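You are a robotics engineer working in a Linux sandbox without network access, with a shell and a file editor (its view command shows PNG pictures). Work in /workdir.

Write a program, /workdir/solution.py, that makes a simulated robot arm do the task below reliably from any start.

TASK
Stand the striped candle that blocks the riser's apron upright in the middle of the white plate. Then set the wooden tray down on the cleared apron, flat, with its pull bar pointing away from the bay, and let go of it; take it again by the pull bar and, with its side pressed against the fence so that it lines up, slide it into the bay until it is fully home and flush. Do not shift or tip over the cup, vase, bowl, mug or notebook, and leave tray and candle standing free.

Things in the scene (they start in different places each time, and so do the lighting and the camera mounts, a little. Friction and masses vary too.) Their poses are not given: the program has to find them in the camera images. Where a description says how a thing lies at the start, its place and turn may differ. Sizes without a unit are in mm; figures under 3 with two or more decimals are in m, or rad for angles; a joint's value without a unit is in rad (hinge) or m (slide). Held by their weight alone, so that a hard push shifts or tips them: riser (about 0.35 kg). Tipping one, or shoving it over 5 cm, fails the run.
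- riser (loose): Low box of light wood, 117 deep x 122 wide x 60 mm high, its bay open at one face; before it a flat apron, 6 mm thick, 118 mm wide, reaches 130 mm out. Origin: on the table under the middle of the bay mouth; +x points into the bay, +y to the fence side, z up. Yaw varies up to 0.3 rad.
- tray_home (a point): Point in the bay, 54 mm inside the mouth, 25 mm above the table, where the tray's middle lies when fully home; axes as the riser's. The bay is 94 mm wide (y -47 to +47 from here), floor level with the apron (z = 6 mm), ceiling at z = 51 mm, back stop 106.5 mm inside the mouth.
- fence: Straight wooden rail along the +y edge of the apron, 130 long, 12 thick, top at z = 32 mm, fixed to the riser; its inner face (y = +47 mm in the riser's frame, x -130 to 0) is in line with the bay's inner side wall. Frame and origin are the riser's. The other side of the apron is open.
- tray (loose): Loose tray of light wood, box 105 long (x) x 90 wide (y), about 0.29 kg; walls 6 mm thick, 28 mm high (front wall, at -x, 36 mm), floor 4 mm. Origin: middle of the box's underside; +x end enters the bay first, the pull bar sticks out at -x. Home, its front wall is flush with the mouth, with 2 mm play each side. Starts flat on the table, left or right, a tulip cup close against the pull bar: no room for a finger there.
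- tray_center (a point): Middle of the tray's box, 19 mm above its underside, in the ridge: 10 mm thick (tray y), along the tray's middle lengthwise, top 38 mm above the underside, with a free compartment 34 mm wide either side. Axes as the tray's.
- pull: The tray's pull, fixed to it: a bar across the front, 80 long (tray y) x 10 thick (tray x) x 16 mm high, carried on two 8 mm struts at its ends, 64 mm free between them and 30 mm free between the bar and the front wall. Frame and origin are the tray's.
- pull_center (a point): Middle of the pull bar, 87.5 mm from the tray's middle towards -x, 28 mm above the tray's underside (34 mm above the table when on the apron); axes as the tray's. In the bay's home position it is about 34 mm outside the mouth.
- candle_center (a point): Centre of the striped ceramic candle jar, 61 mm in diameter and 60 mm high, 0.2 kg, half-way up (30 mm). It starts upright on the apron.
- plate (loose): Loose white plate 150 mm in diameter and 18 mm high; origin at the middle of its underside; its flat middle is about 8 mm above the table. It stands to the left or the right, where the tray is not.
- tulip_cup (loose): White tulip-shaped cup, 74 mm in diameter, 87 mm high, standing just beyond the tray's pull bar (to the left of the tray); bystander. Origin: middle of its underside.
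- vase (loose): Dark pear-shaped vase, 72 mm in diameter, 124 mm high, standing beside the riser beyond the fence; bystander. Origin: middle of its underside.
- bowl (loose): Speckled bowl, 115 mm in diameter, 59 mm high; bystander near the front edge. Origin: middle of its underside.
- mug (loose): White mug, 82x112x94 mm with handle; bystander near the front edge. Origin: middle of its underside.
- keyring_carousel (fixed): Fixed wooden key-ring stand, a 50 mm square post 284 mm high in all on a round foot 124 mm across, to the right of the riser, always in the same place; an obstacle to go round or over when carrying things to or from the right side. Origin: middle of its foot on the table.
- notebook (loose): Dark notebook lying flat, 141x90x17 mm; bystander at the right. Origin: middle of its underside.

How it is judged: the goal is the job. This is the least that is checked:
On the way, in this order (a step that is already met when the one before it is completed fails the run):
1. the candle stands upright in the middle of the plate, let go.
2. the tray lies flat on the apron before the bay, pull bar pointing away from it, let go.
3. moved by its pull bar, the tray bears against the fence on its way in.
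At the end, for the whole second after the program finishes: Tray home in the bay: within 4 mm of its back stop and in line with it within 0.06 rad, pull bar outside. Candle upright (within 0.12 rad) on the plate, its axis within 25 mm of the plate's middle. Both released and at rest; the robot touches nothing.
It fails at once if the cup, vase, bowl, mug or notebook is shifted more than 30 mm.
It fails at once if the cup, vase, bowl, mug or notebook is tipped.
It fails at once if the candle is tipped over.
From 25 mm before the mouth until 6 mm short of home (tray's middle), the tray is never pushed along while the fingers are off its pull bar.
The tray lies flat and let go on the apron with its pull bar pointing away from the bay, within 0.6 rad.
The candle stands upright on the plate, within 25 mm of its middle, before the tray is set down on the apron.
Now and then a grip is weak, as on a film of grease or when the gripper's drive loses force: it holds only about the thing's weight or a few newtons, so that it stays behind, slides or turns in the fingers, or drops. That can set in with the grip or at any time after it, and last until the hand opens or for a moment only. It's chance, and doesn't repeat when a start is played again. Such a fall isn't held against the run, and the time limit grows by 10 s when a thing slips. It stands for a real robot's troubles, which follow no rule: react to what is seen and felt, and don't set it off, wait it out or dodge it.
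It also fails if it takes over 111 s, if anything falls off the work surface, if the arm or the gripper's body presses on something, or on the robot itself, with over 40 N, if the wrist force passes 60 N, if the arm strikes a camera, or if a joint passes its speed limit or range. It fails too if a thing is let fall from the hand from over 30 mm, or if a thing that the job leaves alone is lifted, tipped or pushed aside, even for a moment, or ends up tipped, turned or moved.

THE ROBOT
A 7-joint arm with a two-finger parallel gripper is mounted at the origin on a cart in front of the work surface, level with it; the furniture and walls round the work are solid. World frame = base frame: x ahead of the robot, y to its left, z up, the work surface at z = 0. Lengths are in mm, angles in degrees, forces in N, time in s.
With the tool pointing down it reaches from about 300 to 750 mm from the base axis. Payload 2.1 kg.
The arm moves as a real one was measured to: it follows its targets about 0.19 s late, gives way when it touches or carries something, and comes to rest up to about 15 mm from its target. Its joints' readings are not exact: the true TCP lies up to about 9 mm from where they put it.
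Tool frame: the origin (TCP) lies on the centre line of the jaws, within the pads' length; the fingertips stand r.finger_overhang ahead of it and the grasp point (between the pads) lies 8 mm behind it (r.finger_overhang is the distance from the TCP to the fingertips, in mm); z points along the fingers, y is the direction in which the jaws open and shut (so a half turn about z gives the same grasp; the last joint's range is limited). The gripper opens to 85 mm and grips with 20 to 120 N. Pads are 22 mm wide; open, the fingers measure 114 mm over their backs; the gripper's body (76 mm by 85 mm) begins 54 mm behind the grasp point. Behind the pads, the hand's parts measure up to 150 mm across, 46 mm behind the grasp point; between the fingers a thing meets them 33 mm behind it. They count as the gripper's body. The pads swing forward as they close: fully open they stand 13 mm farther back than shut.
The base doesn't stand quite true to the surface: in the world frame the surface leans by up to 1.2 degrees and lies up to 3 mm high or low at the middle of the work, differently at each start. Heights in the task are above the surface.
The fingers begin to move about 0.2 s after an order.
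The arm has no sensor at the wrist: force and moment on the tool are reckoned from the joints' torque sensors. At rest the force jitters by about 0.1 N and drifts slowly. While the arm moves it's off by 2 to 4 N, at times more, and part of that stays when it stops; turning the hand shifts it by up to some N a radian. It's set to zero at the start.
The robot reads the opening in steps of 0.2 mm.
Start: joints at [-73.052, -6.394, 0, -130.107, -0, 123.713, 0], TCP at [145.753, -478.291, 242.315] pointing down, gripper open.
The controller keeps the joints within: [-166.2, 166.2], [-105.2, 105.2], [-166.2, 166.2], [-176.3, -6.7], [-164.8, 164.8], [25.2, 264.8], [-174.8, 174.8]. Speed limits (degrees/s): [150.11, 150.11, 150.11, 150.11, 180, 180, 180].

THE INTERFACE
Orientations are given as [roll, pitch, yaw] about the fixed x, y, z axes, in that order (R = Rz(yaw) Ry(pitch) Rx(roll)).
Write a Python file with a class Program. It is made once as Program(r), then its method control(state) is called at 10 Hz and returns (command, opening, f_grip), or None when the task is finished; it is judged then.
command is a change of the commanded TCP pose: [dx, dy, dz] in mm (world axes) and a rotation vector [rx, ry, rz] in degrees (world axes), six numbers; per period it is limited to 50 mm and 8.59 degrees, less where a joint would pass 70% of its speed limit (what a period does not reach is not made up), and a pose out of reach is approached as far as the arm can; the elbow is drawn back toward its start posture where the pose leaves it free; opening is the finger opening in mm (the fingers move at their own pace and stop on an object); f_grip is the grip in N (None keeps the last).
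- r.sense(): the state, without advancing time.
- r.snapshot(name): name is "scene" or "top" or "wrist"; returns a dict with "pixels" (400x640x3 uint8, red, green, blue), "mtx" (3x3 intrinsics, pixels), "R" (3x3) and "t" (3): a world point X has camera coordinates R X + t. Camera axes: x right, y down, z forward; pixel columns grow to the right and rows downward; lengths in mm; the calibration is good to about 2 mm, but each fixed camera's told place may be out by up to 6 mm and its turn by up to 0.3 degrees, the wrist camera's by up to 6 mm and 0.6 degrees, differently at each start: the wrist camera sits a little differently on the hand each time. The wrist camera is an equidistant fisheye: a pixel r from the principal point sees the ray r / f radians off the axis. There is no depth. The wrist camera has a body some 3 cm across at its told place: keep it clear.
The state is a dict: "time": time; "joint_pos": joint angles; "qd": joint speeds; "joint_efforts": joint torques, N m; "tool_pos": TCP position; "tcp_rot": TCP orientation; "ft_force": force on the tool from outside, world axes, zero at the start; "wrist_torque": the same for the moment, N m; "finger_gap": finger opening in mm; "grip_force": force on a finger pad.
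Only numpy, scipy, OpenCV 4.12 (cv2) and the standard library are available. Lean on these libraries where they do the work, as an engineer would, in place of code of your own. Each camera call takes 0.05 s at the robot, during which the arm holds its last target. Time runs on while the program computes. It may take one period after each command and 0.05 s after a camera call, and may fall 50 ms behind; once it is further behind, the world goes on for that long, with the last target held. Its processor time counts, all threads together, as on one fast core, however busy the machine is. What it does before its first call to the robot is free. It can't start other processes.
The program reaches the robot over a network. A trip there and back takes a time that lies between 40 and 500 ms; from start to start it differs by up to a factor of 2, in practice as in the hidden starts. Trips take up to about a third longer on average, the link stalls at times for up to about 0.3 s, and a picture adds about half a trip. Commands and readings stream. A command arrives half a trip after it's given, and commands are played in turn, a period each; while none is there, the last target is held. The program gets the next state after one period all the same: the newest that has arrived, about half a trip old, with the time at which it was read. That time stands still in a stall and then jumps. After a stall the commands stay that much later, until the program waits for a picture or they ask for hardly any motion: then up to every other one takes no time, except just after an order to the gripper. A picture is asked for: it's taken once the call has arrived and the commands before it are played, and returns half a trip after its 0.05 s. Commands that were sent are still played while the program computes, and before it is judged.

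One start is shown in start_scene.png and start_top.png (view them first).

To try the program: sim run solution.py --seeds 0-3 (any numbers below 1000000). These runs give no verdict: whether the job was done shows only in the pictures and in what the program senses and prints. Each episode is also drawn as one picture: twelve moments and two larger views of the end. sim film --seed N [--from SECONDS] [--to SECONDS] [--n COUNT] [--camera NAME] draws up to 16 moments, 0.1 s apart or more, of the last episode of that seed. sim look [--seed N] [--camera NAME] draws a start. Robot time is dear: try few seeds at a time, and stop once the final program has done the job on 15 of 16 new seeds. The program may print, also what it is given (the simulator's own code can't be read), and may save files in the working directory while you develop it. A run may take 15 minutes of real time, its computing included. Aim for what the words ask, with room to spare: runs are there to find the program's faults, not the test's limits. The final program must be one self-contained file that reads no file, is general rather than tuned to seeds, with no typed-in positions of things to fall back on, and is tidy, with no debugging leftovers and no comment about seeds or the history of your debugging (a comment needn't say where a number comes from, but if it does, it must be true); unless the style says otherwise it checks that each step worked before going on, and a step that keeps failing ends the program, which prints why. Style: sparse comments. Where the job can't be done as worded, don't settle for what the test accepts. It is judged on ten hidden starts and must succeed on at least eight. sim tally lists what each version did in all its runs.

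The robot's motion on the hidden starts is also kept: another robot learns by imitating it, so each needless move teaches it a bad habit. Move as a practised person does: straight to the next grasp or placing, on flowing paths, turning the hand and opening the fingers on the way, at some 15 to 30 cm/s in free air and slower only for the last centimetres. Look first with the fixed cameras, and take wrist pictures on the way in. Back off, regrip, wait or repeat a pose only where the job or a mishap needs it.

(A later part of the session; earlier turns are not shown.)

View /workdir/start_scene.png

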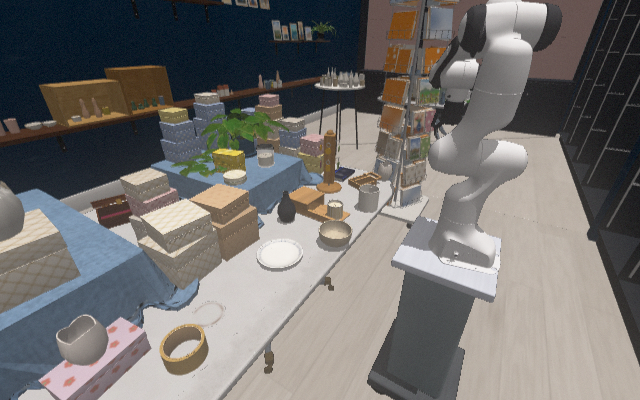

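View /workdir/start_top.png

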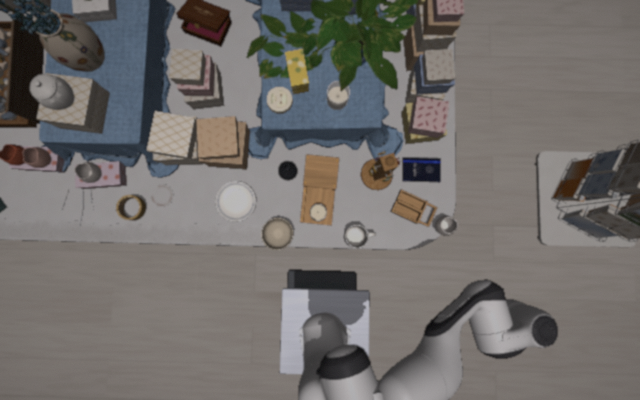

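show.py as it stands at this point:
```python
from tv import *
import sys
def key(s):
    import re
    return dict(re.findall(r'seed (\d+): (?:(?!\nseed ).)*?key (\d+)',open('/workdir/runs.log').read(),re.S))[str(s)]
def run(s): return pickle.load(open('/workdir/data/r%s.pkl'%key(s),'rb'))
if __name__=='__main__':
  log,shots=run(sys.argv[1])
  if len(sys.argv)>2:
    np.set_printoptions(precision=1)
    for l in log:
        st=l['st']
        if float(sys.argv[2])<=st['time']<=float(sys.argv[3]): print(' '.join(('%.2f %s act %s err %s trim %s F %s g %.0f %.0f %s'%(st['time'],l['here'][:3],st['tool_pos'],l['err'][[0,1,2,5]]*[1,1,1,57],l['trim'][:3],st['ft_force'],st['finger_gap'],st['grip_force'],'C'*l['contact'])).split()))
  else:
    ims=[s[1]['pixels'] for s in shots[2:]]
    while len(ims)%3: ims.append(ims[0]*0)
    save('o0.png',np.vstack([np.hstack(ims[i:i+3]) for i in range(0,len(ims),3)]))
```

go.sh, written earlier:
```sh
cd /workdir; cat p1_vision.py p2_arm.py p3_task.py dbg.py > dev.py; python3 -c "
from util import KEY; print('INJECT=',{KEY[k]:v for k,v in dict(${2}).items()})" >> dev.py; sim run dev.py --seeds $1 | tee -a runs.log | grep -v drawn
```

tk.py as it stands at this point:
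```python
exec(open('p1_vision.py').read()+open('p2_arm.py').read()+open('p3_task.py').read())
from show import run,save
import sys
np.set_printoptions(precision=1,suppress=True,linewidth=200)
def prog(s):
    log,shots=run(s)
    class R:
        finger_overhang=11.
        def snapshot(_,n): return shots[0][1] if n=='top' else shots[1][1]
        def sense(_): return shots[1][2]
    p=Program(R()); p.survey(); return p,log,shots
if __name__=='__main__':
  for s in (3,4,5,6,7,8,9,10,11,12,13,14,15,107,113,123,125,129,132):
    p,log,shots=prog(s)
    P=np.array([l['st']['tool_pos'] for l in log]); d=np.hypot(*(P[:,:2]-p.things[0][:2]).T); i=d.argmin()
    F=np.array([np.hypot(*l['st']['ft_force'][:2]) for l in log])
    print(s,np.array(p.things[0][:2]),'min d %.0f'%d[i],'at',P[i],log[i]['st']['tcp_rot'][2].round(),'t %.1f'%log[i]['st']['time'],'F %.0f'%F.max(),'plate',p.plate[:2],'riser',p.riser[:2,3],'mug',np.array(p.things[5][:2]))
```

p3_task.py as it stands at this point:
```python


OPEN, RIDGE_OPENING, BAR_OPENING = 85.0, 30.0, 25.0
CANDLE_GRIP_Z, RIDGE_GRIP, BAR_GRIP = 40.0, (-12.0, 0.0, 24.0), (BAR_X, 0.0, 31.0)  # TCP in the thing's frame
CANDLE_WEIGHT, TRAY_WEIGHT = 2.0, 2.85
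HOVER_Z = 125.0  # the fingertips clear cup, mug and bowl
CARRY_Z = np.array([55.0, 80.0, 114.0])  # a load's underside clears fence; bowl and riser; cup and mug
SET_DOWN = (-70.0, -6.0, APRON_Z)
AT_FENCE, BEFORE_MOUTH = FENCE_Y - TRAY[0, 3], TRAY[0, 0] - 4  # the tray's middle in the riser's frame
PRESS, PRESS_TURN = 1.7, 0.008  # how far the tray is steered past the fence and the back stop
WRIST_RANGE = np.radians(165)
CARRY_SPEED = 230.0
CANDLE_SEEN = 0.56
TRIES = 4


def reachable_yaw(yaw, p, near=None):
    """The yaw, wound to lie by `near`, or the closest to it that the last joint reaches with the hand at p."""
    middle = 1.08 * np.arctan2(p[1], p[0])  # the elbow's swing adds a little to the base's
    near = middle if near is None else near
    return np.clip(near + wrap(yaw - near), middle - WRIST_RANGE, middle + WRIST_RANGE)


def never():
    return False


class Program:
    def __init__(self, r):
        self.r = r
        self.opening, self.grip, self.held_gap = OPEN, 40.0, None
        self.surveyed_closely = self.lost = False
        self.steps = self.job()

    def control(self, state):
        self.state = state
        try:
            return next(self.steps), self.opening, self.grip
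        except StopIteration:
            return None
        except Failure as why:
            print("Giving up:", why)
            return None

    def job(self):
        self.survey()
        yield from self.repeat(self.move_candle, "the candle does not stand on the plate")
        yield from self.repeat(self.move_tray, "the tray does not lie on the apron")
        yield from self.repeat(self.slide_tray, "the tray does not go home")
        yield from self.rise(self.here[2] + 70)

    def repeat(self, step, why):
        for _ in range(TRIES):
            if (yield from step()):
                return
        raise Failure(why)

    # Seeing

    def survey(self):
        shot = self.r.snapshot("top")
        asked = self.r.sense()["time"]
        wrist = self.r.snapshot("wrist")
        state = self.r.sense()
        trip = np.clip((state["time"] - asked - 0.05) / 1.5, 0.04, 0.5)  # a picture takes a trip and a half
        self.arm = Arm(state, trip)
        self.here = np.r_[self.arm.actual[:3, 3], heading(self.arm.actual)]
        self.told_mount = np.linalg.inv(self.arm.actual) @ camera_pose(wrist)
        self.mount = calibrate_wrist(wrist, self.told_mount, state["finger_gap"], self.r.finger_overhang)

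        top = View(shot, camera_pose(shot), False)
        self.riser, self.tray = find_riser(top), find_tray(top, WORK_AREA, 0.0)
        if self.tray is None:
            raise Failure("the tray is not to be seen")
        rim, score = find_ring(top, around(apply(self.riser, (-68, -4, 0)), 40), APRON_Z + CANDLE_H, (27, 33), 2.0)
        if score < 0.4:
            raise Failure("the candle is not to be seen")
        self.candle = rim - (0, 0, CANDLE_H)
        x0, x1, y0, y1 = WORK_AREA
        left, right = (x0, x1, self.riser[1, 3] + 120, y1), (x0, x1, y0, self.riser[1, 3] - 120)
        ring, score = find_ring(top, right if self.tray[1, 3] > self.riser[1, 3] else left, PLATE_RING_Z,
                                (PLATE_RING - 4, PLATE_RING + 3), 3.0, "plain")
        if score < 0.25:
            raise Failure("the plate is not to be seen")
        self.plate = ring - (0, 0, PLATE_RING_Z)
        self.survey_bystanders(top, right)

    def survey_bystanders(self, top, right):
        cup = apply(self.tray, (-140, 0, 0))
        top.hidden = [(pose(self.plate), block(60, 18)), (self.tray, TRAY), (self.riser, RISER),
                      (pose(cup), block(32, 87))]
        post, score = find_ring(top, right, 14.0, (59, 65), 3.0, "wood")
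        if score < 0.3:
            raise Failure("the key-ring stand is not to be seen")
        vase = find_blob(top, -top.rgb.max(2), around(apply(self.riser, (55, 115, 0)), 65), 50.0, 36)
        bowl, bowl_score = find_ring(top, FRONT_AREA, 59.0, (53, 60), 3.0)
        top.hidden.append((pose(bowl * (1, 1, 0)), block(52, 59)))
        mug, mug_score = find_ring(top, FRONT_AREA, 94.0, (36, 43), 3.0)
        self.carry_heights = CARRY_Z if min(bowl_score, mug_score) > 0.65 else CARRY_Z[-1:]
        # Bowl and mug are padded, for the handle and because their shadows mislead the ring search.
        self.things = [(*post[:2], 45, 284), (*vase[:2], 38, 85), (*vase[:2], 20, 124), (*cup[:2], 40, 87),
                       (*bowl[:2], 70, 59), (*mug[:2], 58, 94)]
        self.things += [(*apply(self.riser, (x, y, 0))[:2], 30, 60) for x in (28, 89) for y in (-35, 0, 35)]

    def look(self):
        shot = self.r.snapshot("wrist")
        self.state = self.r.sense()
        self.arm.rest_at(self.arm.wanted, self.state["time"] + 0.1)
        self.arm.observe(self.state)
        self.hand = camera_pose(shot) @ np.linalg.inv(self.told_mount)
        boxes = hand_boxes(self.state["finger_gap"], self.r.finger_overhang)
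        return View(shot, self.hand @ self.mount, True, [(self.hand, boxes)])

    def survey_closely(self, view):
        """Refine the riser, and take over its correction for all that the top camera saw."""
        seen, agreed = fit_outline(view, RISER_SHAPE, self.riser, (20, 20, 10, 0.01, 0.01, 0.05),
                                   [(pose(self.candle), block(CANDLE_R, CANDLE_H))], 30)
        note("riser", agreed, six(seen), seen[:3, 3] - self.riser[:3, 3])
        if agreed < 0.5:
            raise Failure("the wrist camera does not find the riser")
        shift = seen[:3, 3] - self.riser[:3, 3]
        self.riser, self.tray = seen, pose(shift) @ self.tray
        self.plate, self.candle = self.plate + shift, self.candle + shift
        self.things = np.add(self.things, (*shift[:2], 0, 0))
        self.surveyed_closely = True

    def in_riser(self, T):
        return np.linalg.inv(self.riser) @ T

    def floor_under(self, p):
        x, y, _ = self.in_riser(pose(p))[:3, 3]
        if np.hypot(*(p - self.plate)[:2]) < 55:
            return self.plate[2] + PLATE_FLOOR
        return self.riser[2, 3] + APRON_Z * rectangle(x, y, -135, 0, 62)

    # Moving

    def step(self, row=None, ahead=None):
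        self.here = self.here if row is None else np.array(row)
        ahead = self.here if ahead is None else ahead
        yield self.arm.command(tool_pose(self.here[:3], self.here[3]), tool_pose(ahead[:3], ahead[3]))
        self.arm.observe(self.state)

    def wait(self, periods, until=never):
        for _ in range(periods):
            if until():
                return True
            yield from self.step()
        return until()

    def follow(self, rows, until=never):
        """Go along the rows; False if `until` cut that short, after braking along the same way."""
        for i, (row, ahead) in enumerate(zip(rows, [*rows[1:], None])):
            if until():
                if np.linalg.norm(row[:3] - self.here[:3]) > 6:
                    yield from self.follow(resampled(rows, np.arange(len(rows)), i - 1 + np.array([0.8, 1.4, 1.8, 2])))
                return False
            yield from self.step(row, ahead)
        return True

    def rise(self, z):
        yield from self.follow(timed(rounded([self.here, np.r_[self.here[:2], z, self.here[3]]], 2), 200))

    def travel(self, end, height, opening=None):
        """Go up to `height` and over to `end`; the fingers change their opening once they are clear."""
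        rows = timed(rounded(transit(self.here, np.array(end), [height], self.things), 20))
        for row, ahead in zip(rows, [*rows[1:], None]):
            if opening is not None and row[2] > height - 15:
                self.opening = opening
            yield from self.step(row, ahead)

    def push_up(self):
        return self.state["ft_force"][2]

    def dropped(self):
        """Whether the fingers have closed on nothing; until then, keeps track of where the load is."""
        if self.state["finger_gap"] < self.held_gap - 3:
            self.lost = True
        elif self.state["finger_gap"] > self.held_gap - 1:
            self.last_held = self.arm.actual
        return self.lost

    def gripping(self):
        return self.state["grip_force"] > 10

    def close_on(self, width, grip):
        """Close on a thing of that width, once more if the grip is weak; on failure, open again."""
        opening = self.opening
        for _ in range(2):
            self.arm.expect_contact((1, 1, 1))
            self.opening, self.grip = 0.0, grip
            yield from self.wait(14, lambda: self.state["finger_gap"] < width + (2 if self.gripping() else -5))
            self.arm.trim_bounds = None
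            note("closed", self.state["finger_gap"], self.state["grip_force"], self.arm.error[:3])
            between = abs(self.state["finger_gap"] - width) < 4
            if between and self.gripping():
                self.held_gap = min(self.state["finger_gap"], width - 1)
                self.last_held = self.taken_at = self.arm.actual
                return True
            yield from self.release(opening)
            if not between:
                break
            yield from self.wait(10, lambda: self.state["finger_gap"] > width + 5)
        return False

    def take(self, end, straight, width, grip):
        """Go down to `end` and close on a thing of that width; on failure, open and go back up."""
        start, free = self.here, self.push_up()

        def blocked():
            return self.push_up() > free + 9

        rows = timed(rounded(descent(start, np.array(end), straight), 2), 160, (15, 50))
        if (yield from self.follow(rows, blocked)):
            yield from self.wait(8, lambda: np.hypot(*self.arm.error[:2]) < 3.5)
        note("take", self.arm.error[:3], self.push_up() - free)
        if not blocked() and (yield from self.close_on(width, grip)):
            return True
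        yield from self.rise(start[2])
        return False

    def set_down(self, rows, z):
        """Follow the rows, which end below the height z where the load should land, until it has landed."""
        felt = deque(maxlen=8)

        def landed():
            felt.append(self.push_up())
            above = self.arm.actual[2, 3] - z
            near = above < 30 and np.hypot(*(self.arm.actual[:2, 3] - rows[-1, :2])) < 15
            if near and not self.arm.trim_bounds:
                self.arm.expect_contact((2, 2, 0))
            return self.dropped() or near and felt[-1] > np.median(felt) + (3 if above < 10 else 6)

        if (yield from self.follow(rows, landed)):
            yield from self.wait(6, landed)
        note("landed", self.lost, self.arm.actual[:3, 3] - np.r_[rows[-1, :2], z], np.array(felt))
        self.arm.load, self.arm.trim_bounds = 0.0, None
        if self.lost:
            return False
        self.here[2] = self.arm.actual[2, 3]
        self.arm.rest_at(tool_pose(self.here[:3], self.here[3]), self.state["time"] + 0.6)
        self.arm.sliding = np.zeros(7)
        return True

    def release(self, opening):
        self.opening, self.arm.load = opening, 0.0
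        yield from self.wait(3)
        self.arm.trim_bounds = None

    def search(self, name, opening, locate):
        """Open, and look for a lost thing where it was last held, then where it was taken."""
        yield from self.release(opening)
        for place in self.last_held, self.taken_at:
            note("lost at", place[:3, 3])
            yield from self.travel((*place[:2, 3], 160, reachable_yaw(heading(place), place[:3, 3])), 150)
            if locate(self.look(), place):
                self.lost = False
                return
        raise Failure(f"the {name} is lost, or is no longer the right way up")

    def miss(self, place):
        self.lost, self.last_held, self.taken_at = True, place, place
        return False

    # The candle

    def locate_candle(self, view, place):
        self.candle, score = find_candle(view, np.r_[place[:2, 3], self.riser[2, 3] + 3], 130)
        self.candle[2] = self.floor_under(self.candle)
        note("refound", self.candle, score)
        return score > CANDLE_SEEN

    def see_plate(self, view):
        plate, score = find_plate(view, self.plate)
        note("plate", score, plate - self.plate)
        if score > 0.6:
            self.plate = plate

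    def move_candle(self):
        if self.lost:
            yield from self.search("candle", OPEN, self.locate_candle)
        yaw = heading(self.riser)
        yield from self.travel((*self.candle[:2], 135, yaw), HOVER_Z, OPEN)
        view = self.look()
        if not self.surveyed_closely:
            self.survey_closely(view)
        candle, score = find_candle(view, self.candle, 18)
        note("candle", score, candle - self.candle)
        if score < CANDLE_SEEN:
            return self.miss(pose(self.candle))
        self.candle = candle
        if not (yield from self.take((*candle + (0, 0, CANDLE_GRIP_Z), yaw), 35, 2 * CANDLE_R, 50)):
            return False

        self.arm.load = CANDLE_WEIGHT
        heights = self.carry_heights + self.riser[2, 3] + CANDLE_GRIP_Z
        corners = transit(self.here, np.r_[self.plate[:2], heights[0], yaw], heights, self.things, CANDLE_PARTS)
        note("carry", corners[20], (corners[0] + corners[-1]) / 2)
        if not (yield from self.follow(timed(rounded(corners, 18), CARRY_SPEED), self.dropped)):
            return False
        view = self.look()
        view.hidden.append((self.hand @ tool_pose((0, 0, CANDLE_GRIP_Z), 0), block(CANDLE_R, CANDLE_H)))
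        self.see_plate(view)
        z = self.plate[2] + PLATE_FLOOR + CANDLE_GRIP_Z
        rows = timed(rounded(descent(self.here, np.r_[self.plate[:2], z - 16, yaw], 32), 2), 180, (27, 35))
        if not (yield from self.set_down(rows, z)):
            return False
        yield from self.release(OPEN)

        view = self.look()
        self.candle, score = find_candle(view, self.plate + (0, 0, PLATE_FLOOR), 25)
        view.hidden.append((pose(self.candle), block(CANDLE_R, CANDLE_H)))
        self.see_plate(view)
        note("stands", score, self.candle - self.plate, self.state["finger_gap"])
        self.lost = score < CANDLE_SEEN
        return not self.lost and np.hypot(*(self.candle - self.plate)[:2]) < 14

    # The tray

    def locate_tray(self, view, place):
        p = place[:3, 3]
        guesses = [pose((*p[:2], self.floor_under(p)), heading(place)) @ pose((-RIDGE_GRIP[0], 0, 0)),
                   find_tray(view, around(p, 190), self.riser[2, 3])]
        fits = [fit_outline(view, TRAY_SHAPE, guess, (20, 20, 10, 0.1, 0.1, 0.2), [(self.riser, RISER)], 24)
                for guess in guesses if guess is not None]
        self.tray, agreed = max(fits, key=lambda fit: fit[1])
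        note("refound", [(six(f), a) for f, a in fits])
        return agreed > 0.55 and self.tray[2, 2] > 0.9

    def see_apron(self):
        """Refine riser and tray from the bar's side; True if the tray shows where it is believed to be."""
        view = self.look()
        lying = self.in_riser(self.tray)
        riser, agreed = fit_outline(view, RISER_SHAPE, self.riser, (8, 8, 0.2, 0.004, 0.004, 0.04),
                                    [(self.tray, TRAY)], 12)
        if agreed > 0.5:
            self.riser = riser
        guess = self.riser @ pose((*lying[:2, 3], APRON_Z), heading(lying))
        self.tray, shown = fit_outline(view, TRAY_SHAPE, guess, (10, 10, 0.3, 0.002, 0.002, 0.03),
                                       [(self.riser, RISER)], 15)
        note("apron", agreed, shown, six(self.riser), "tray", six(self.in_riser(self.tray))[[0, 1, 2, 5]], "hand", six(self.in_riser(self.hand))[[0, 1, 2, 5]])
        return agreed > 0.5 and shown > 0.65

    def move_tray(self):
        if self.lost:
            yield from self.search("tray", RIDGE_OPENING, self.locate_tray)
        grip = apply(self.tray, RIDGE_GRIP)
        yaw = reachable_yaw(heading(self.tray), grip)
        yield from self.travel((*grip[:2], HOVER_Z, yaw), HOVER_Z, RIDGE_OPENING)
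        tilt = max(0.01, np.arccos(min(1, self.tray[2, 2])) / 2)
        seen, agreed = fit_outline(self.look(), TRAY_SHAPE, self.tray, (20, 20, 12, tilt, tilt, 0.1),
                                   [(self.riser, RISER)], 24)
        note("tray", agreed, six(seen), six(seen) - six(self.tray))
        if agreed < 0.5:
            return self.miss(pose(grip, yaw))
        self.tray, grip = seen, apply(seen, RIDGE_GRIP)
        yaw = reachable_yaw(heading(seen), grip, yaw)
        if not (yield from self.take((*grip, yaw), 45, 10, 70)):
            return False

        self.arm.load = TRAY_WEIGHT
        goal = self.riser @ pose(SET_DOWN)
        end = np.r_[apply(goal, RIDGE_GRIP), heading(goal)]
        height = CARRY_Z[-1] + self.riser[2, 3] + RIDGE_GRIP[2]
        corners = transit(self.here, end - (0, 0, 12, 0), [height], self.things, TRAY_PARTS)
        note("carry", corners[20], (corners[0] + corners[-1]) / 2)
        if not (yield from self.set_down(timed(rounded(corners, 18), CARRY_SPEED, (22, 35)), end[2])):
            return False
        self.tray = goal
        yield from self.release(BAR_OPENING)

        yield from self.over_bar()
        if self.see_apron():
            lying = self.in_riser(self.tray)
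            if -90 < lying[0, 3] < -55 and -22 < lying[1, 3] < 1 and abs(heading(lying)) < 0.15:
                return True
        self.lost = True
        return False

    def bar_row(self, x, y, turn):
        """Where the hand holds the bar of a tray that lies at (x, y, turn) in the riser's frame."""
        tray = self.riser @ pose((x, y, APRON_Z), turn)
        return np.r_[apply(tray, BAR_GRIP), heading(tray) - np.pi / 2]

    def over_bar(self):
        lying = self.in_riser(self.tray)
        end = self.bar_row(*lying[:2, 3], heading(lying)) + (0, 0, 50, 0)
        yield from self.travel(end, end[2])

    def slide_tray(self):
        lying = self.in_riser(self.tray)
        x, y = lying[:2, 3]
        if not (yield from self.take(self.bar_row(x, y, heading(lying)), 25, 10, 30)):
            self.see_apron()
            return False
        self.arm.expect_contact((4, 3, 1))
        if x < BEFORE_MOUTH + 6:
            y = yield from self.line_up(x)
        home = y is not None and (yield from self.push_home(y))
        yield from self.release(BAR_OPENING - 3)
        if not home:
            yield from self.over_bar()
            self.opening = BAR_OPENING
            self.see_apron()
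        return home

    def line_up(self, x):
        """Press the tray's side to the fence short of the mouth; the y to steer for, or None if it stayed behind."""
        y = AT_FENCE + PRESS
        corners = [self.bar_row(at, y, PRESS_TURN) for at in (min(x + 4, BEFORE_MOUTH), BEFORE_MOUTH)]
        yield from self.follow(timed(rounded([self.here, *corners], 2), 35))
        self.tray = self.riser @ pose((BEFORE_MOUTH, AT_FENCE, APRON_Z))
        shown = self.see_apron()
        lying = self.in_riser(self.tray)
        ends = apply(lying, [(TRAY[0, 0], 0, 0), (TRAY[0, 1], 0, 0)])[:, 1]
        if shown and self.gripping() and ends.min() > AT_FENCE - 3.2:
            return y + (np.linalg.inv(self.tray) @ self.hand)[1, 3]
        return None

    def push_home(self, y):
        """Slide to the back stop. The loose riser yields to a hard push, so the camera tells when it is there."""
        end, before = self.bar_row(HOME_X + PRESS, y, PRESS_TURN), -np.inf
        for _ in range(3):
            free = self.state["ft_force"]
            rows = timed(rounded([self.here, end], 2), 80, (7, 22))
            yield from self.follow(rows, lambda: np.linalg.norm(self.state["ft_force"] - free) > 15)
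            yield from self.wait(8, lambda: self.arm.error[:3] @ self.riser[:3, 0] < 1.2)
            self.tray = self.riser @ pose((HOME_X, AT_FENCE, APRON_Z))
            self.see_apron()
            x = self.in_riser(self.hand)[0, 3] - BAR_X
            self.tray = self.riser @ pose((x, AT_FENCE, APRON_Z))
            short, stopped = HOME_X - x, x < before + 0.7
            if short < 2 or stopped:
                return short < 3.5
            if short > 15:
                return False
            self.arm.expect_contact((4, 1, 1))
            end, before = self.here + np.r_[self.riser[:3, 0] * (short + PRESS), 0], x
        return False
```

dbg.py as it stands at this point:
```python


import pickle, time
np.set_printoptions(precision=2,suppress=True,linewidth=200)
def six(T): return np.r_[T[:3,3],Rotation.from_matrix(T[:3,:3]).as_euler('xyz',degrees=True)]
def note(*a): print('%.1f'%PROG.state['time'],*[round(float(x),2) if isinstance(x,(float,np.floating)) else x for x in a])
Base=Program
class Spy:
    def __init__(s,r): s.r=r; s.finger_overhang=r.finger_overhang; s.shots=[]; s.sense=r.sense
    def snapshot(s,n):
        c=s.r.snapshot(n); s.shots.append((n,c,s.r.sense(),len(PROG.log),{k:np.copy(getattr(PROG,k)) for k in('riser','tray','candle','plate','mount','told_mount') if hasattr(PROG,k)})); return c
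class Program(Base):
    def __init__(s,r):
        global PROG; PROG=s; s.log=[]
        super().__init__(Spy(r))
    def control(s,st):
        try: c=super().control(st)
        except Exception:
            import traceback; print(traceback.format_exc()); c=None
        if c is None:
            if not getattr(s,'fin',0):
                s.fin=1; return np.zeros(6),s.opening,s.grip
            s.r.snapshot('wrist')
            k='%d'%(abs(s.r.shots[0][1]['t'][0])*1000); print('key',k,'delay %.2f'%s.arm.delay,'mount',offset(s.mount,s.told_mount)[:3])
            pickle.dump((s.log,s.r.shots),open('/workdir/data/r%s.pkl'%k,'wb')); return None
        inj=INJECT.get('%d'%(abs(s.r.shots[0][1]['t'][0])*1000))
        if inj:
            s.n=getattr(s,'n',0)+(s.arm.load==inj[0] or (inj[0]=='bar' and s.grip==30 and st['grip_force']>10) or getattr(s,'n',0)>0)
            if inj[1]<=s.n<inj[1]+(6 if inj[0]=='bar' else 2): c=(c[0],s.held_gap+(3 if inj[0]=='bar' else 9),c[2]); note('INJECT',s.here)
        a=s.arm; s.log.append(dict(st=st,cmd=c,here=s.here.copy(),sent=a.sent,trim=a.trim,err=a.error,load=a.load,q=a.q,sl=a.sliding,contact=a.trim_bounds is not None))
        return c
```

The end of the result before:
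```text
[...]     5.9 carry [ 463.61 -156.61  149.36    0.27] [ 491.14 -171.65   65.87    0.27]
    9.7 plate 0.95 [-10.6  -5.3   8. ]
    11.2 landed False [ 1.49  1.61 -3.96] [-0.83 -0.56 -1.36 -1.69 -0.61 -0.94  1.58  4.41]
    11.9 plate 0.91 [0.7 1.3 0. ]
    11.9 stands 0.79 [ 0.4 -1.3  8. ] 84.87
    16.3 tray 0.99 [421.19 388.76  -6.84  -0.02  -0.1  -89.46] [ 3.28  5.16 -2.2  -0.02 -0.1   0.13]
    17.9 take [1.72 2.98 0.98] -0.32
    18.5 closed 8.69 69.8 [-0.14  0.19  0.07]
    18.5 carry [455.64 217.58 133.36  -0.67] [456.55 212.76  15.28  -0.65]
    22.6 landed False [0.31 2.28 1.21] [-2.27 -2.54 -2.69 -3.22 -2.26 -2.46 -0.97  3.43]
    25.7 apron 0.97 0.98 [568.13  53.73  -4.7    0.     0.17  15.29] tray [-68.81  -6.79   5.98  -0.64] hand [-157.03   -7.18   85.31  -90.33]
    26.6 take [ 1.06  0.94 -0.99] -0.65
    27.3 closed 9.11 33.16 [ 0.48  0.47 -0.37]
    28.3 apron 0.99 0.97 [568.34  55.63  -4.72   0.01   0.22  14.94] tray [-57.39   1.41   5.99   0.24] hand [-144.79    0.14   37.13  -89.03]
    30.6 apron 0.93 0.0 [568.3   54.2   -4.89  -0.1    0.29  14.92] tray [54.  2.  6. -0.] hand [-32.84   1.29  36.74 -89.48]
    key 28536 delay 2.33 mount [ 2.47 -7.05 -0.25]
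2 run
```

```bash
cd /workdir && python3 show.py 125 15.6 18.9 | cut -c1-150; echo; python3 show.py 125 21.8 23.8| cut -c1-150; echo;  python3 show.py 125 27.9 29.2| cut -c1-150; sim tally | tail -2; sim film --seed 125 --from 16 --to 17.5 --n 12 --camera wrist
```

```text
15.66 [ 450.5 -273.1 19.1] act [ 448.2 -272.9 18.8] err [ 2.3 -0.2 0.3 0.2] trim [-0.5 -1.2 -2.1] F [-1.9 0.8 -0.2] g 30 0 C
15.76 [ 450.5 -273.1 19.1] act [ 448.6 -272.4 18.8] err [ 1.9 -0.6 0.3 0.1] trim [-0.3 -1.3 -2.1] F [-2. 0.6 -0.2] g 30 0 C
15.86 [ 450.5 -273.1 19.1] act [ 449.2 -272. 18.9] err [ 1.3 -1.1 0.2 0.1] trim [-0.2 -1.4 -2.1] F [-1.4 1.2 0.3] g 25 0 C
15.93 [ 450.5 -273.1 19.1] act [ 449.7 -271.7 19. ] err [ 0.8 -1.4 0.1 0. ] trim [-0.2 -1.6 -2.1] F [-1.2 1.7 0.4] g 14 0 C
16.04 [ 450.5 -273.1 19.8] act [ 450.6 -271.8 19.2] err [-0.1 -1.3 -0.1 -0.1] trim [-0.3 -1.7 -2.1] F [-5.2 2.2 9.7] g 9 71
16.17 [ 450.5 -273.1 23.2] act [ 450.7 -271.9 19.2] err [-0.2 -1.2 -0.1 -0.1] trim [-0.3 -1.8 -2.1] F [-1.7 1.9 1.8] g 9 70
16.27 [ 450.5 -273.1 31.3] act [ 450.8 -271.9 19.1] err [-0.3 -1.2 0. -0.1] trim [-0.3 -1.9 -2.1] F [-2.1 1.9 0.6] g 10 19
16.37 [ 450.5 -273.1 44.7] act [ 450.8 -271.9 19.1] err [-0.3 -1.2 0.1 -0.1] trim [-0.3 -2.1 -2.1] F [-1.9 2.4 1. ] g 10 16
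16.46 [ 450.5 -273.1 63.2] act [ 451. -272.1 19.2] err [-0.6 -0.9 0.6 -0.1] trim [-0.3 -2.1 -2.1] F [-1.8 2.1 -1.3] g 10 16
16.55 [ 450.4 -273. 84.5] act [ 452. -273. 20.9] err [-1.5 -0.1 2.1 -0.1] trim [-0.5 -2.1 -2.1] F [-1.5 2. -3. ] g 10 15
16.66 [ 450.2 -272.1 104.3] act [ 453.4 -273.8 28.9] err [-3. 0.8 1.9 -0.1] trim [-0.7 -2. -2.1] F [-1.7 1.1 -3.4] g 10 11
16.70 [ 449.2 -269.1 119.3] act [ 454.1 -274.3 34.1] err [-3.6 1.2 9.8 -0.1] trim [-0.7 -2. -2.1] F [-1.4 2.2 -2.4] g 10 9
16.86 [ 447.4 -263.4 126.6] act [ 456. -275.8 62.9] err [-5.5 2.7 -0.7 -0.1] trim [-0.8 -2. -2.1] F [-0.7 1.1 -1. ] g 0 0
16.97 [ 445.6 -257. 130.1] act [ 456.1 -275.8 87.4] err [-5.7 2.8 -4.1 -0.2] trim [-0.9 -2. -2.1] F [-1.6 1.3 -0.3] g 0 0
17.07 [ 444.1 -252. 131.8] act [ 455.1 -274.3 108.6] err [-5. 2.1 -5.4 -0.2] trim [-0.9 -1.9 -2.1] F [-1.3 1. 0.3] g 0 0
17.17 [ 443.4 -249.5 132.7] act [ 454.2 -270.9 125.4] err [-5. 1.7 -6.9 -0.3] trim [-1. -1.9 -2.1] F [-1.4 1. -0.3] g 0 0
17.26 [ 443.4 -249.5 132.7] act [ 453.4 -265.2 135.5] err [-5.9 1.4 -9.3 -0.3] trim [-1.3 -1.7 -2.3] F [-1.4 -0.4 0.2] g 0 0
17.37 [ 443.4 -249.5 132.7] act [ 452. -258.1 140.1] err [ -6.4 0.7 -10.2 -0.4] trim [-1.8 -1.5 -2.9] F [-1.8 -0.1 1.6] g 0 0
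17.45 [ 443.4 -249.5 132.7] act [ 450.5 -253.6 140.2] err [-6.3 1.3 -8.5 -0.4] trim [-2.3 -1.5 -3.6] F [-1.7 1.4 0.8] g 0 0
17.57 [ 443.5 -249.7 133.2] act [ 448.9 -250.1 138.8] err [-5.5 0.5 -6.1 -0.4] trim [-2.9 -1.5 -4.3] F [-0.8 0.4 -0.1] g 0 0
17.59 [ 444. -250.8 135.7] act [ 448.8 -250. 138.6] err [-5.4 0.5 -5.9 -0.4] trim [-3.7 -1.5 -5.1] F [-0.8 0.9 -0.2] g 0 0
17.76 [ 445.3 -253.9 141.2] act [ 446.3 -249.2 136.6] err [-2.9 -0.3 -3.8 -0.3] trim [-3.8 -1.5 -5.4] F [-1.6 0.9 -0.1] g 5 0
17.87 [ 447.8 -259.7 148.6] act [ 443.9 -248.4 134.6] err [-0.5 -1.1 -1.9 -0.3] trim [-3.5 -1.7 -5.4] F [-1.2 -0. 0.2] g 21 0
17.93 [ 450.8 -266.6 154.9] act [ 442.9 -248.3 133.7] err [ 0.6 -1.4 -0.5 -0.2] trim [-3.3 -1.9 -5.2] F [-1.5 0.6 -0.7] g 29 0
18.02 [ 453. -271.6 158.4] act [ 442.5 -248.8 133.7] err [ 1.4 -1.9 1.8 -0.2] trim [-3.3 -1.9 -5.2] F [-1.6 0.7 -0.6] g 30 0
18.16 [ 453.9 -273.8 159.7] act [ 444.6 -252.9 137.5] err [ 0.6 -0.9 3.4 -0.1] trim [-3.3 -1.9 -5.2] F [-2. 2.2 -0.7] g 30 0
18.27 [ 454.1 -274.3 160. ] act [ 447.6 -258.8 144.6] err [ 0.1 -0.5 3.6 -0. ] trim [-3.3 -1.8 -5.2] F [-1.5 0.9 -1. ] g 30 0
18.37 [ 454.1 -274.3 159.5] act [ 450.2 -265.8 152.1] err [ 0.9 0.9 2.6 -0. ] trim [-3.3 -1.8 -5.1] F [-2.1 1.2 -0.7] g 30 0
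18.86 [ 453.9 -274.4 157.1] act [ 453.6 -274.1 157. ] err [ 0.5 -0.1 3. -0.1] trim [-3.3 -1.8 -5.1] F [-1.1 1.8 0.3] g 30 0

21.85 [ 451.2 -274.5 19.1] act [ 450.1 -274.4 18.8] err [ 1.1 -0.1 0.4 0.2] trim [ 0.3 -0.8 -2.3] F [-2.3 0.8 0.6] g 23 0 C
21.90 [ 451.2 -274.5 19.1] act [ 450.2 -274.4 18.9] err [ 0.9 -0.1 0.3 0.2] trim [ 0.3 -0.8 -2.3] F [-2. 0.8 1. ] g 16 0 C
21.91 [ 451.2 -274.5 19.1] act [ 450.3 -274.4 18.9] err [ 0.9 -0.1 0.3 0.2] trim [ 0.4 -0.8 -2.3] F [0.5 6.4 3.2] g 14 4 C
22.12 [ 451.2 -274.5 19.8] act [ 451.2 -274.4 19.1] err [-0.1 -0.1 0. 0.1] trim [ 0.4 -0.8 -2.3] F [-2.2 0.6 1. ] g 9 70
22.23 [ 451.2 -274.5 23.2] act [ 451.2 -274.4 19. ] err [-0.1 -0.1 0.1 0.1] trim [ 0.3 -0.8 -2.3] F [-2.9 0.5 1.1] g 10 26
22.29 [ 451.2 -274.5 31.3] act [ 451.2 -274.4 19. ] err [-0.1 -0.1 0.1 0.1] trim [ 0.3 -0.8 -2.3] F [-2.5 1. 0.9] g 10 22
22.42 [ 451.2 -274.5 44.8] act [ 451.2 -274.4 19. ] err [-0.1 -0.1 0.1 0.1] trim [ 0.4 -0.8 -2.3] F [-2.6 0.8 0.7] g 10 22
22.54 [ 451.2 -274.5 63.4] act [ 451.3 -274.4 19. ] err [-0.1 -0.1 0.8 0.1] trim [ 0.4 -0.8 -2.3] F [-2.9 1. 0.4] g 10 22
22.59 [ 451.1 -274.4 84.6] act [ 451.4 -274.5 19.1] err [-0.2 -0. 3.9 0.1] trim [ 0.4 -0.8 -2.2] F [-2.4 1.1 -1.6] g 10 21
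22.73 [ 450.8 -273.5 104.5] act [ 452.7 -275.2 23.1] err [-1.5 0.7 7.7 0.1] trim [ 0.3 -0.7 -2.2] F [-2.1 0.9 -4. ] g 10 19
22.82 [ 449.8 -270.5 119.4] act [ 454. -275.7 31.3] err [-2.9 1.2 12.8 0.1] trim [ 0.2 -0.7 -2.2] F [-1.6 0.8 -3.8] g 10 14
22.93 [ 448.1 -264.8 126.6] act [ 456. -276.2 50.1] err [-4.9 1.7 12.2 0.1] trim [ 0.1 -0.7 -2.2] F [-0.9 0.5 -1.6] g 5 0
23.02 [ 446.2 -258.3 130.2] act [ 457.1 -276.4 69.8] err [-6. 2. 13.7 0. ] trim [ 0.1 -0.7 -2.2] F [-0.8 1.3 -0.5] g 0 0
23.02 [ 444.7 -253.2 131.9] act [ 457.1 -276.4 69.8] err [-6.3 2.8 33.6 0. ] trim [ 0.1 -0.7 -2.2] F [-0.8 1.3 -0.5] g 0 0
23.23 [ 444. -250.7 132.7] act [ 455.6 -274.2 114.8] err [-5.7 3.5 3.8 -0.2] trim [-0. -0.6 -2.2] F [-1.2 0.3 -0.1] g 0 0
23.34 [ 444. -250.7 132.7] act [ 454.8 -269.3 130.8] err [-6.6 4.3 -4.6 -0.2] trim [-0.3 -0.4 -2.5] F [-2.5 0.7 0.5] g 0 0
23.43 [ 444. -250.7 132.7] act [ 453.9 -264.1 137.8] err [-7.7 5.5 -7.9 -0.2] trim [-0.7 -0.3 -3. ] F [-1.6 1.2 0.1] g 0 0
23.53 [ 444. -250.7 132.7] act [ 452.3 -257.9 140.5] err [-7.5 4.4 -8.7 -0.2] trim [-1.3 -0.2 -3.9] F [-1.3 1. -0. ] g 0 0
23.61 [ 444.1 -250.9 133.2] act [ 450.9 -254.3 139.9] err [-6.9 3.4 -7.2 -0.3] trim [-2.1 -0. -4.9] F [-0.9 0.9 -0.2] g 0 0
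23.73 [ 444.5 -252. 135.7] act [ 449.6 -251. 138.3] err [-5.6 0.3 -5.6 -0.4] trim [-2.9 -0.1 -5.5] F [-1.1 0.5 -0.2] g 0 0

27.93 [ 451.8 -275.9 19.3] act [ 450.3 -275.4 18.8] err [ 1.4 -0.5 0.5 0.1] trim [ 0.3 -0.3 -2.4] F [-1.2 1.3 0.8] g 30 0 C
28.03 [ 451.8 -275.9 19.3] act [ 450.4 -275.4 18.8] err [ 1.3 -0.5 0.4 0.1] trim [ 0.4 -0.3 -2.4] F [-0.9 1.1 0.9] g 30 0 C
28.12 [ 451.8 -275.9 19.3] act [ 450.7 -275.5 18.9] err [ 1.1 -0.5 0.3 0.1] trim [ 0.5 -0.3 -2.4] F [-0.8 1.2 1.1] g 23 0 C
28.21 [ 451.8 -275.9 20. ] act [ 451.1 -275.4 19.1] err [ 0.6 -0.6 0.2 0.1] trim [ 0.5 -0.4 -2.4] F [-0.1 7.6 14. ] g 9 29
28.32 [ 451.8 -275.9 23.3] act [ 451.7 -275.7 19.3] err [ 0.1 -0.2 -0. 0.1] trim [ 0.4 -0.3 -2.4] F [-2.2 1.3 0.8] g 9 70
28.43 [ 451.8 -275.9 31.5] act [ 451.7 -275.7 19.3] err [ 0.1 -0.2 -0. 0.1] trim [ 0.4 -0.3 -2.4] F [-2.1 1.2 1.4] g 9 70
28.52 [ 451.8 -275.9 45. ] act [ 451.7 -275.7 19.3] err [ 0.1 -0.3 -0. 0.1] trim [ 0.4 -0.3 -2.4] F [-2.1 1.2 1.4] g 9 70
28.62 [ 451.8 -275.9 63.6] act [ 451.9 -275.8 19.4] err [-0.2 -0.1 0.5 0.1] trim [ 0.4 -0.3 -2.4] F [-1.3 0.5 -3.2] g 9 69
28.73 [ 451.7 -275.8 84.9] act [ 452.6 -276.2 21.3] err [-0.8 0.3 1.8 0.1] trim [ 0.3 -0.3 -2.4] F [-1.1 0.4 -4.1] g 9 69
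28.81 [ 451.4 -274.9 104.7] act [ 453.2 -276.5 27.1] err [-1.5 0.6 3.9 0.1] trim [ 0.3 -0.3 -2.4] F [-2. 1.4 -4.8] g 9 69
28.93 [ 450.4 -271.8 119.6] act [ 454.6 -277. 44.4] err [-2.9 1.1 -0.1 0.1] trim [ 0.2 -0.3 -2.4] F [-1.2 1.3 -6.2] g 9 69
29.00 [ 448.2 -264.6 128.5] act [ 455.3 -277.2 57.3] err [-3.5 1.3 5.3 0.1] trim [ 0.2 -0.3 -2.4] F [-1.6 2.1 -5.4] g 9 69
29.12 [ 444.5 -251.9 132.8] act [ 455.4 -276.7 84.5] err [-3.6 0.9 -0.8 0.1] trim [ 0.1 -0.3 -2.4] F [-1.4 -0.1 -4.4] g 9 69
version 11, dev.py: 2 runs, on seeds 125,138; peak wrist force 10 N, highest fall 0 mm, largest shift of a thing to be left alone 0 mm
The program as it stands hasn't run.
picture: /workdir/pics/part_3_125.png
```

```bash
cd /workdir && python3 - <<'E'
import pickle,glob,numpy as np
for f in sorted(glob.glob('data/r*.pkl')):
    log,shots=pickle.load(open(f,'rb'))
    seg=[];cur=[]
    for l in log:
        if l['cmd'][1]==0: cur.append(l)
        elif cur: seg.append(cur); cur=[]
    out=[]
    for c in seg:
        g=np.array([l['st']['grip_force'] for l in c]); want=c[-1]['cmd'][2]
        if g.max()<10: out.append('%d:none'%want); continue
        i=np.argmax(g>10); r=g[i+1:]/want
        if len(r)==0: continue
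        out.append('%d: first %.2f min %.2f'%(want,g[i]/want,r.min()))
        if r.min()<0.8: out.append(str(g[i:].round().astype(int)[:45]).replace('\n',''))
    print(f[6:-4],' | '.join(out))
E
```

```text
15364 50: first 1.09 min 1.09 | 70: first 0.98 min 0.98 | 30: first 1.07 min 1.07
23259 50: first 1.10 min 0.36 | [55 55 56 55 55 55 55 55 55 55 55 55 55 18 57 57 57 57 57 57 57 57 57 57 57 57 57 57 57 57 57 57] | 70: first 0.98 min 0.97 | 30: first 1.02 min 0.38 | [30 30 30 13 12 12 11 11 13 13 12 12 12 12 12 11 11 12 12 12 12 12 12 12 12 12 12 12 12]
24376 50: first 1.11 min 1.11 | 70: first 1.00 min 1.00 | 30: first 1.10 min 1.09
28536 50: first 1.09 min 1.09 | 70: first 1.00 min 0.99 | 30: first 1.11 min 1.09
28819 50: first 1.09 min 1.09 | 70: first 0.98 min 0.97 | 70: first 0.97 min 0.00 | [68 68 68  0  0  0  0  0  0  0] | 70: first 0.97 min 0.97 | 30: first 1.02 min 1.01
30327 50: first 0.81 min 1.09 | 70: first 1.00 min 1.00 | 30: first 0.77 min 1.04
30945 50: first 1.10 min 1.10 | 70: first 0.97 min 0.97 | 30: first 1.05 min 1.05
35640 50: first 1.09 min 1.08 | 70: first 1.00 min 1.00 | 30: first 1.09 min 1.08
40721 50:none | 50: first 1.11 min 0.00 | [56 56 56 56 55  0  0  0  0  0  0  0] | 50: first 1.09 min 1.09 | 70: first 0.98 min 0.98 | 30: first 1.10 min 1.09
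43264 50: first 1.08 min 1.08 | 70: first 1.00 min 0.99 | 30: first 0.99 min 0.99
48591 50: first 1.09 min 1.08 | 70: first 1.02 min 0.00 | [71 70 19 16 16 15 11  9  0  0  0  0] | 70: first 1.00 min 0.00 | [70 26 22 22 22 21 19 14  0  0  0  0] | 70: first 0.41 min 0.99 | 30: first 1.03 min 1.03
49753 50: first 1.09 min 1.10 | 70: first 1.00 min 1.00 | 30: first 1.08 min 1.08
51161 50: first 1.08 min 1.08 | 70: first 0.97 min 0.97 | 70: first 1.04 min 0.00 | [73 73 73  9  0  0  0  0  0  0] | 70: first 0.98 min 0.97 | 30: first 1.11 min 1.10
51338 50: first 1.08 min 1.08 | 70: first 0.98 min 0.98 | 30: first 0.99 min 0.97
53053 50: first 0.90 min 1.10 | 70: first 1.00 min 0.99 | 30: first 1.07 min 1.06
53522 50: first 1.10 min 1.10 | 70: first 0.98 min 0.97 | 30: first 0.72 min 1.09
56153 50: first 1.09 min 1.09 | 70: first 0.99 min 0.98 | 30: first 1.09 min 1.08
57277 50: first 1.01 min 1.09 | 70: first 0.97 min 0.97 | 30:none | 30: first 1.01 min 1.00
57358 50: first 1.09 min 1.09 | 50: first 1.09 min 0.00 | [55 55 55  0  0  0  0  0  0  0]
57565 50: first 0.32 min 1.09 | 70: first 0.99 min 0.99 | 30: first 1.10 min 1.09
61568 50: first 1.11 min 1.11 | 50: first 1.06 min 1.06 | 50: first 1.06 min 1.06 | 70: first 1.05 min 1.00 | 30: first 1.04 min 1.04
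62695 50: first 1.10 min 1.10 | 50: first 1.10 min 0.00 | [55 55 55  0  0  0  0  0  0  0]
63630 50: first 1.10 min 1.10 | 70: first 1.00 min 0.00 | [70 70  0  0  0  0  0  0  0  0] | 70: first 1.00 min 1.00 | 30: first 1.10 min 1.08
75411 50: first 0.41 min 1.09 | 70: first 0.99 min 0.98 | 30: first 1.04 min 1.03
7925 50: first 1.01 min 1.08 | 70: first 0.99 min 0.98 | 30: first 1.07 min 1.06
```

```bash
cd /workdir && python3 - <<'E'
s=open('p3_task.py').read()
s=s.replace('''    def close_on(self, width, grip):
        """Close on a thing of that width, once more if the grip is weak; on failure, open again."""''','''    def close_on(self, width, grip):
        """Close on a thing of that width, once more if the pads don't press; on failure, open again."""''')
s=s.replace('''    def set_down(self, rows, z):''','''    def lift(self, rows, width, weight):
        """Start along the rows and return the rest of them; a grip that weakens meanwhile is renewed on the spot."""
        start = self.here
        for _ in range(TRIES):
            self.arm.load, firm_by = weight, self.state["time"] + 0.08
            for row, ahead in zip(rows[:3], rows[1:]):
                yield from self.step(row, ahead)
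                if self.state["time"] > firm_by and self.state["grip_force"] < 0.55 * self.grip:
                    break
            else:
                return rows[3:]
            note("weak", self.state["grip_force"], self.here - start)
            yield from self.follow(np.linspace(self.here, start, 4))
            yield from self.release(width + 16)
            yield from self.wait(10, lambda: self.state["finger_gap"] > width + 5)
            if not (yield from self.close_on(width, self.grip)):
                return None
        raise Failure("the grip keeps losing its force")

    def set_down(self, rows, z):''')
s=s.replace('''        self.arm.load = CANDLE_WEIGHT
''','').replace('''        self.arm.load = TRAY_WEIGHT
''','')
s=s.replace('''        if not (yield from self.follow(timed(rounded(corners, 18), CARRY_SPEED), self.dropped)):
''','''        rows = yield from self.lift(timed(rounded(corners, 18), CARRY_SPEED), 2 * CANDLE_R, CANDLE_WEIGHT)
        if rows is None or not (yield from self.follow(rows, self.dropped)):
''')
s=s.replace('''        if not (yield from self.set_down(timed(rounded(corners, 18), CARRY_SPEED, (22, 35)), end[2])):
''','''        rows = yield from self.lift(timed(rounded(corners, 18), CARRY_SPEED, (22, 35)), RIDGE_WIDTH, TRAY_WEIGHT)
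        if rows is None or not (yield from self.set_down(rows, end[2])):
''')
s=s.replace("(*grip, yaw), 45, 10, 70)","(*grip, yaw), 45, RIDGE_WIDTH, 70)").replace("heading(lying)), 25, 10, 30)","heading(lying)), 25, BAR_WIDTH, 30)")
s=s.replace("CANDLE_WEIGHT, TRAY_WEIGHT = 2.0, 2.85\n","RIDGE_WIDTH, BAR_WIDTH = 10.0, 10.0\nCANDLE_WEIGHT, TRAY_WEIGHT = 2.0, 2.85\n")
open('p3_task.py','w').write(s)
# harness: feed the program a collapsed pad force shortly after each first grip
d=open('dbg.py').read()
d=d.replace('''        try: c=super().control(st)''','''        if INJECT.get('%d'%(abs(s.r.shots[0][1]['t'][0])*1000) if s.r.shots else '')=='weak':
            s.cnt=getattr(s,'cnt',{}); w=s.arm.load; s.cnt[w]=s.cnt.get(w,0)+1
            if w and s.cnt[w]==3: st=dict(st,grip_force=18.)
        try: c=super().control(st)''').replace("        if inj:\n","        if inj and inj!='weak':\n")
open('dbg.py','w').write(d)
E
bash go.sh 6 "{6:'weak'}"; python3 show.py 6 5.5 8.6 | cut -c1-140
```

```text
seed 6: ran (38.11 s, 0.38 s of it while the program computed)
  peaks (forces smoothed over 0.04 s; joint_speed as a share of its limit): {'wrist_N': 12.09, 'joint_speed': 0.4}
  printed:
    4.6 riser 1.0 [571.6  101.57   0.1   -0.04  -0.01  -4.19] [ 4.51 -3.89  0.1 ]
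    4.6 candle 0.85 [-0.7  0.7  0. ]
    5.9 take [ 1.37 -0.36  1.23] 0.31
    6.6 closed 59.41 55.2 [-1.13  0.91 -1.44]
    6.6 carry [473.43 281.47  95.1   -0.07] [446.65 270.39  70.6   -0.07]
    6.9 weak 18.0 [ 0.01  0.24 12.13 -0.  ]
    8.5 closed 59.41 55.07 [ 0.04  0.49 -0.37]
    11.5 plate 0.97 [7.4 6.  6.6]
    13.0 landed False [-0.07 -1.03 -4.01] [-1.09 -1.09 -0.04 -0.3  -1.5  -1.52 -1.44  3.55]
    13.7 plate 0.97 [-0.6  0.7  0. ]
    13.7 stands 0.85 [-3.  -1.8  8. ] 85.08
    18.2 tray 1.0 [ 441.22 -302.63    0.1     0.16    0.22   49.85] [-8.49  1.06  0.    0.16  0.22  0.46]
    19.4 take [ 2.34 -0.36  0.98] 0.11
    20.1 closed 8.69 70.33 [ 0.39 -1.88  0.71]
    20.1 carry [ 441.29 -105.95  138.1     0.41] [ 461.49 -105.09   21.12    0.4 ]
    20.4 weak 18.0 [-0.    0.   12.12 -0.  ]
    22.2 closed 9.31 41.54 [ 0.24 -0.02  0.65]
    26.3 landed False [-2.85 -1.42  0.37] [-1.69 -1.34 -3.29 -3.84 -2.88 -3.55 -2.93  3.71]
    29.5 apron 1.0 0.98 [569.8  102.1    0.09  -0.03   0.03  -4.  ] tray [-67.02  -8.     5.97  -0.29] hand [-156.66   -6.8    85.72  -90.77]
    30.5 take [ 2.14 -1.47  0.91] 1.36
    31.1 closed 9.31 33.03 [ 1.19 -0.38 -0.09]
    32.3 apron 1.0 0.96 [570.55 105.12   0.12  -0.05  -0.02  -4.3 ] tray [-58.34   0.68   5.99   0.32] hand [-146.28    0.24   37.1   -89.29]
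    34.7 apron 0.96 0.0 [570.16 103.33  -0.06  -0.14   0.11  -4.5 ] tray [54.  2.  6.  0.] hand [-32.82   1.56  35.57 -89.73]
    key 24376 delay 3.17 mount [0.1  1.79 4.06]
1 run
5.53 [490.8 97.2 53.1] act [490.1 97.1 86.7] err [ 0.3 0.5 0.5 -0.1] trim [-0.4 0.2 -1.2] F [-3.8 -1. 0.5] g 85 0
5.63 [490.8 97.2 49. ] act [490.1 96.7 73.5] err [ 0.6 0.6 0.9 -0.2] trim [-0.4 0.2 -1.2] F [-2.4 -0.7 0.1] g 85 0
5.75 [490.8 97.2 46.7] act [489.7 96.9 62.5] err [ 1.1 0.3 2.5 -0.2] trim [-0.3 0.2 -1.2] F [-4.6 0.1 0.6] g 85 0
5.83 [490.8 97.2 46.1] act [489.6 97.2 57.9] err [ 1.2 0. 0.9 -0.2] trim [-0.2 0.2 -1.2] F [-4. -1.3 0.6] g 85 0
5.94 [490.8 97.2 46.1] act [489.4 97.6 52.6] err [ 1.4 -0.4 1.2 -0.2] trim [-0.1 0.2 -1.2] F [-3.4 -0.5 0.4] g 85 0 C
6.05 [490.8 97.2 46.1] act [489.5 97.6 49. ] err [ 1.3 -0.4 0.7 -0.2] trim [-0. 0.2 -1.2] F [-3.5 0.4 0.1] g 85 0 C
6.12 [490.8 97.2 46.1] act [489.6 97.5 47.4] err [ 1.2 -0.3 -0.3 -0.2] trim [ 0.1 0.2 -1.2] F [-3.4 0.1 0.9] g 85 0 C
6.24 [490.8 97.2 46.1] act [489.9 97.1 46.5] err [ 0.9 0.1 -0.3 -0.2] trim [ 0.2 0.2 -1.2] F [-2.9 0.5 1. ] g 85 0 C
6.33 [490.8 97.2 46.1] act [490.1 96.4 46.4] err [ 0.7 0.8 -0.3 -0.1] trim [ 0.2 0.3 -1.2] F [-3.1 0.5 0.7] g 85 0 C
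6.45 [490.8 97.2 46.1] act [490.4 95.7 46.3] err [ 0.4 1.5 -0.2 0.1] trim [ 0.2 0.6 -1.2] F [-4. -0.4 0.3] g 77 0 C
6.55 [490.8 97.2 46.1] act [490.6 95.7 46.1] err [ 0.2 1.5 -0. 0.1] trim [ 0.1 0.8 -1.2] F [-3.7 -0. 1. ] g 63 0 C
6.62 [490.8 97.2 46.8] act [491.9 96.3 47.5] err [-1.1 0.9 -1.4 0.2] trim [-0. 0.8 -1.5] F [-3.2 -0.9 -1.2] g 59 55
6.69 [490.8 97.2 50.2] act [491.8 96.4 47.3] err [-1. 0.8 -1.2 0.2] trim [-0.1 0.8 -1.6] F [-3.2 -0.8 -2.4] g 59 55
6.85 [490.8 97.4 58.2] act [491.5 96.4 46.7] err [-0.7 0.8 -0.6 0.2] trim [-0.2 0.8 -1.6] F [-3.5 -0.6 1.2] g 59 56
6.93 [490.8 97.4 58.2] act [491.5 96.4 46.7] err [-0.7 0.8 -0.6 0.2] trim [-0.2 0.9 -1.6] F [-3.7 -0.7 1.4] g 59 18
7.03 [490.8 97.4 54.2] act [491.5 96.5 46.8] err [-0.7 0.7 -0.2 0.2] trim [-0.2 1. -1.6] F [-3.5 -0.4 -2.3] g 59 55
7.12 [490.8 97.3 50.1] act [492.3 97.2 48.5] err [-1.5 0. 1.1 0.1] trim [-0.4 1. -1.6] F [-3.8 -0.8 -3. ] g 59 55
7.24 [490.8 97.2 46.1] act [492.8 98.1 56.5] err [-2. -0.7 0.4 0. ] trim [-0.5 0.9 -1.6] F [-3.4 -0.6 -2.9] g 59 55
7.35 [490.8 97.2 46.1] act [493.7 99. 66.2] err [-2.9 -1.5 -7.9 0. ] trim [-1. 0.7 -3.3] F [-4.3 -1.3 0. ] g 59 55
7.44 [490.8 97.2 46.1] act [493.5 98.9 65.5] err [ -2.7 -1.5 -10.6 0. ] trim [-1.2 0.6 -3. ] F [-2.8 -0.7 -0.8] g 59 55
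7.55 [490.8 97.2 46.1] act [491.8 98.3 57.6] err [-1. -1. -6.8 0.1] trim [-1.2 0.5 -2.8] F [-2.8 -0.7 -0.7] g 59 55
7.61 [490.8 97.2 46.1] act [491. 98.2 52.6] err [-0.2 -1. -5.9 0.1] trim [-1.1 0.5 -2.7] F [-3.6 -0.4 -1.2] g 59 55
7.74 [490.8 97.2 46.1] act [490.5 98.2 47. ] err [ 0.3 -1. -0.9 0.1] trim [-1.1 0.4 -2.9] F [-3. 0.5 -0. ] g 59 55
7.83 [490.8 97.2 46.1] act [490.5 98.1 46.7] err [ 0.3 -0.9 -0.6 0.1] trim [-1.1 0.3 -3. ] F [-2.9 0.6 0.5] g 62 0
7.88 [490.8 97.2 46.1] act [490.4 97.8 46.5] err [ 0.4 -0.6 -0.4 0.1] trim [-1.1 0.3 -3. ] F [-3.7 0.7 0.5] g 69 0 C
8.01 [490.8 97.2 46.1] act [490.5 96.9 46.3] err [ 0.3 0.4 -0.2 0.1] trim [-1.1 0.4 -2.9] F [-3.4 0.1 0.9] g 77 0 C
8.12 [490.8 97.2 46.1] act [490.5 96.5 46.2] err [ 0.3 0.7 -0.1 0.1] trim [-1.1 0.4 -2.9] F [-3.8 0. 1. ] g 77 0 C
8.19 [490.8 97.2 46.1] act [490.5 96.5 46.2] err [ 0.3 0.7 -0.1 0.1] trim [-1.1 0.5 -2.9] F [-3.8 -0. 0.9] g 77 0 C
8.28 [490.8 97.2 46.1] act [490.4 96.5 46.1] err [ 0.4 0.7 -0. 0.1] trim [-1.1 0.5 -2.9] F [-3.6 0.1 0.8] g 77 0 C
8.44 [490.8 97.2 46.1] act [490.4 96.5 46. ] err [0.4 0.8 0.1 0.1] trim [-1.1 0.6 -2.9] F [-3.6 0.1 0.6] g 72 0 C
8.54 [490.8 97.2 46.8] act [490.8 96.7 46.5] err [ 0. 0.5 -0.4 0.1] trim [-1.1 0.6 -2.9] F [-5.6 -0.5 -0.1] g 59 55
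```

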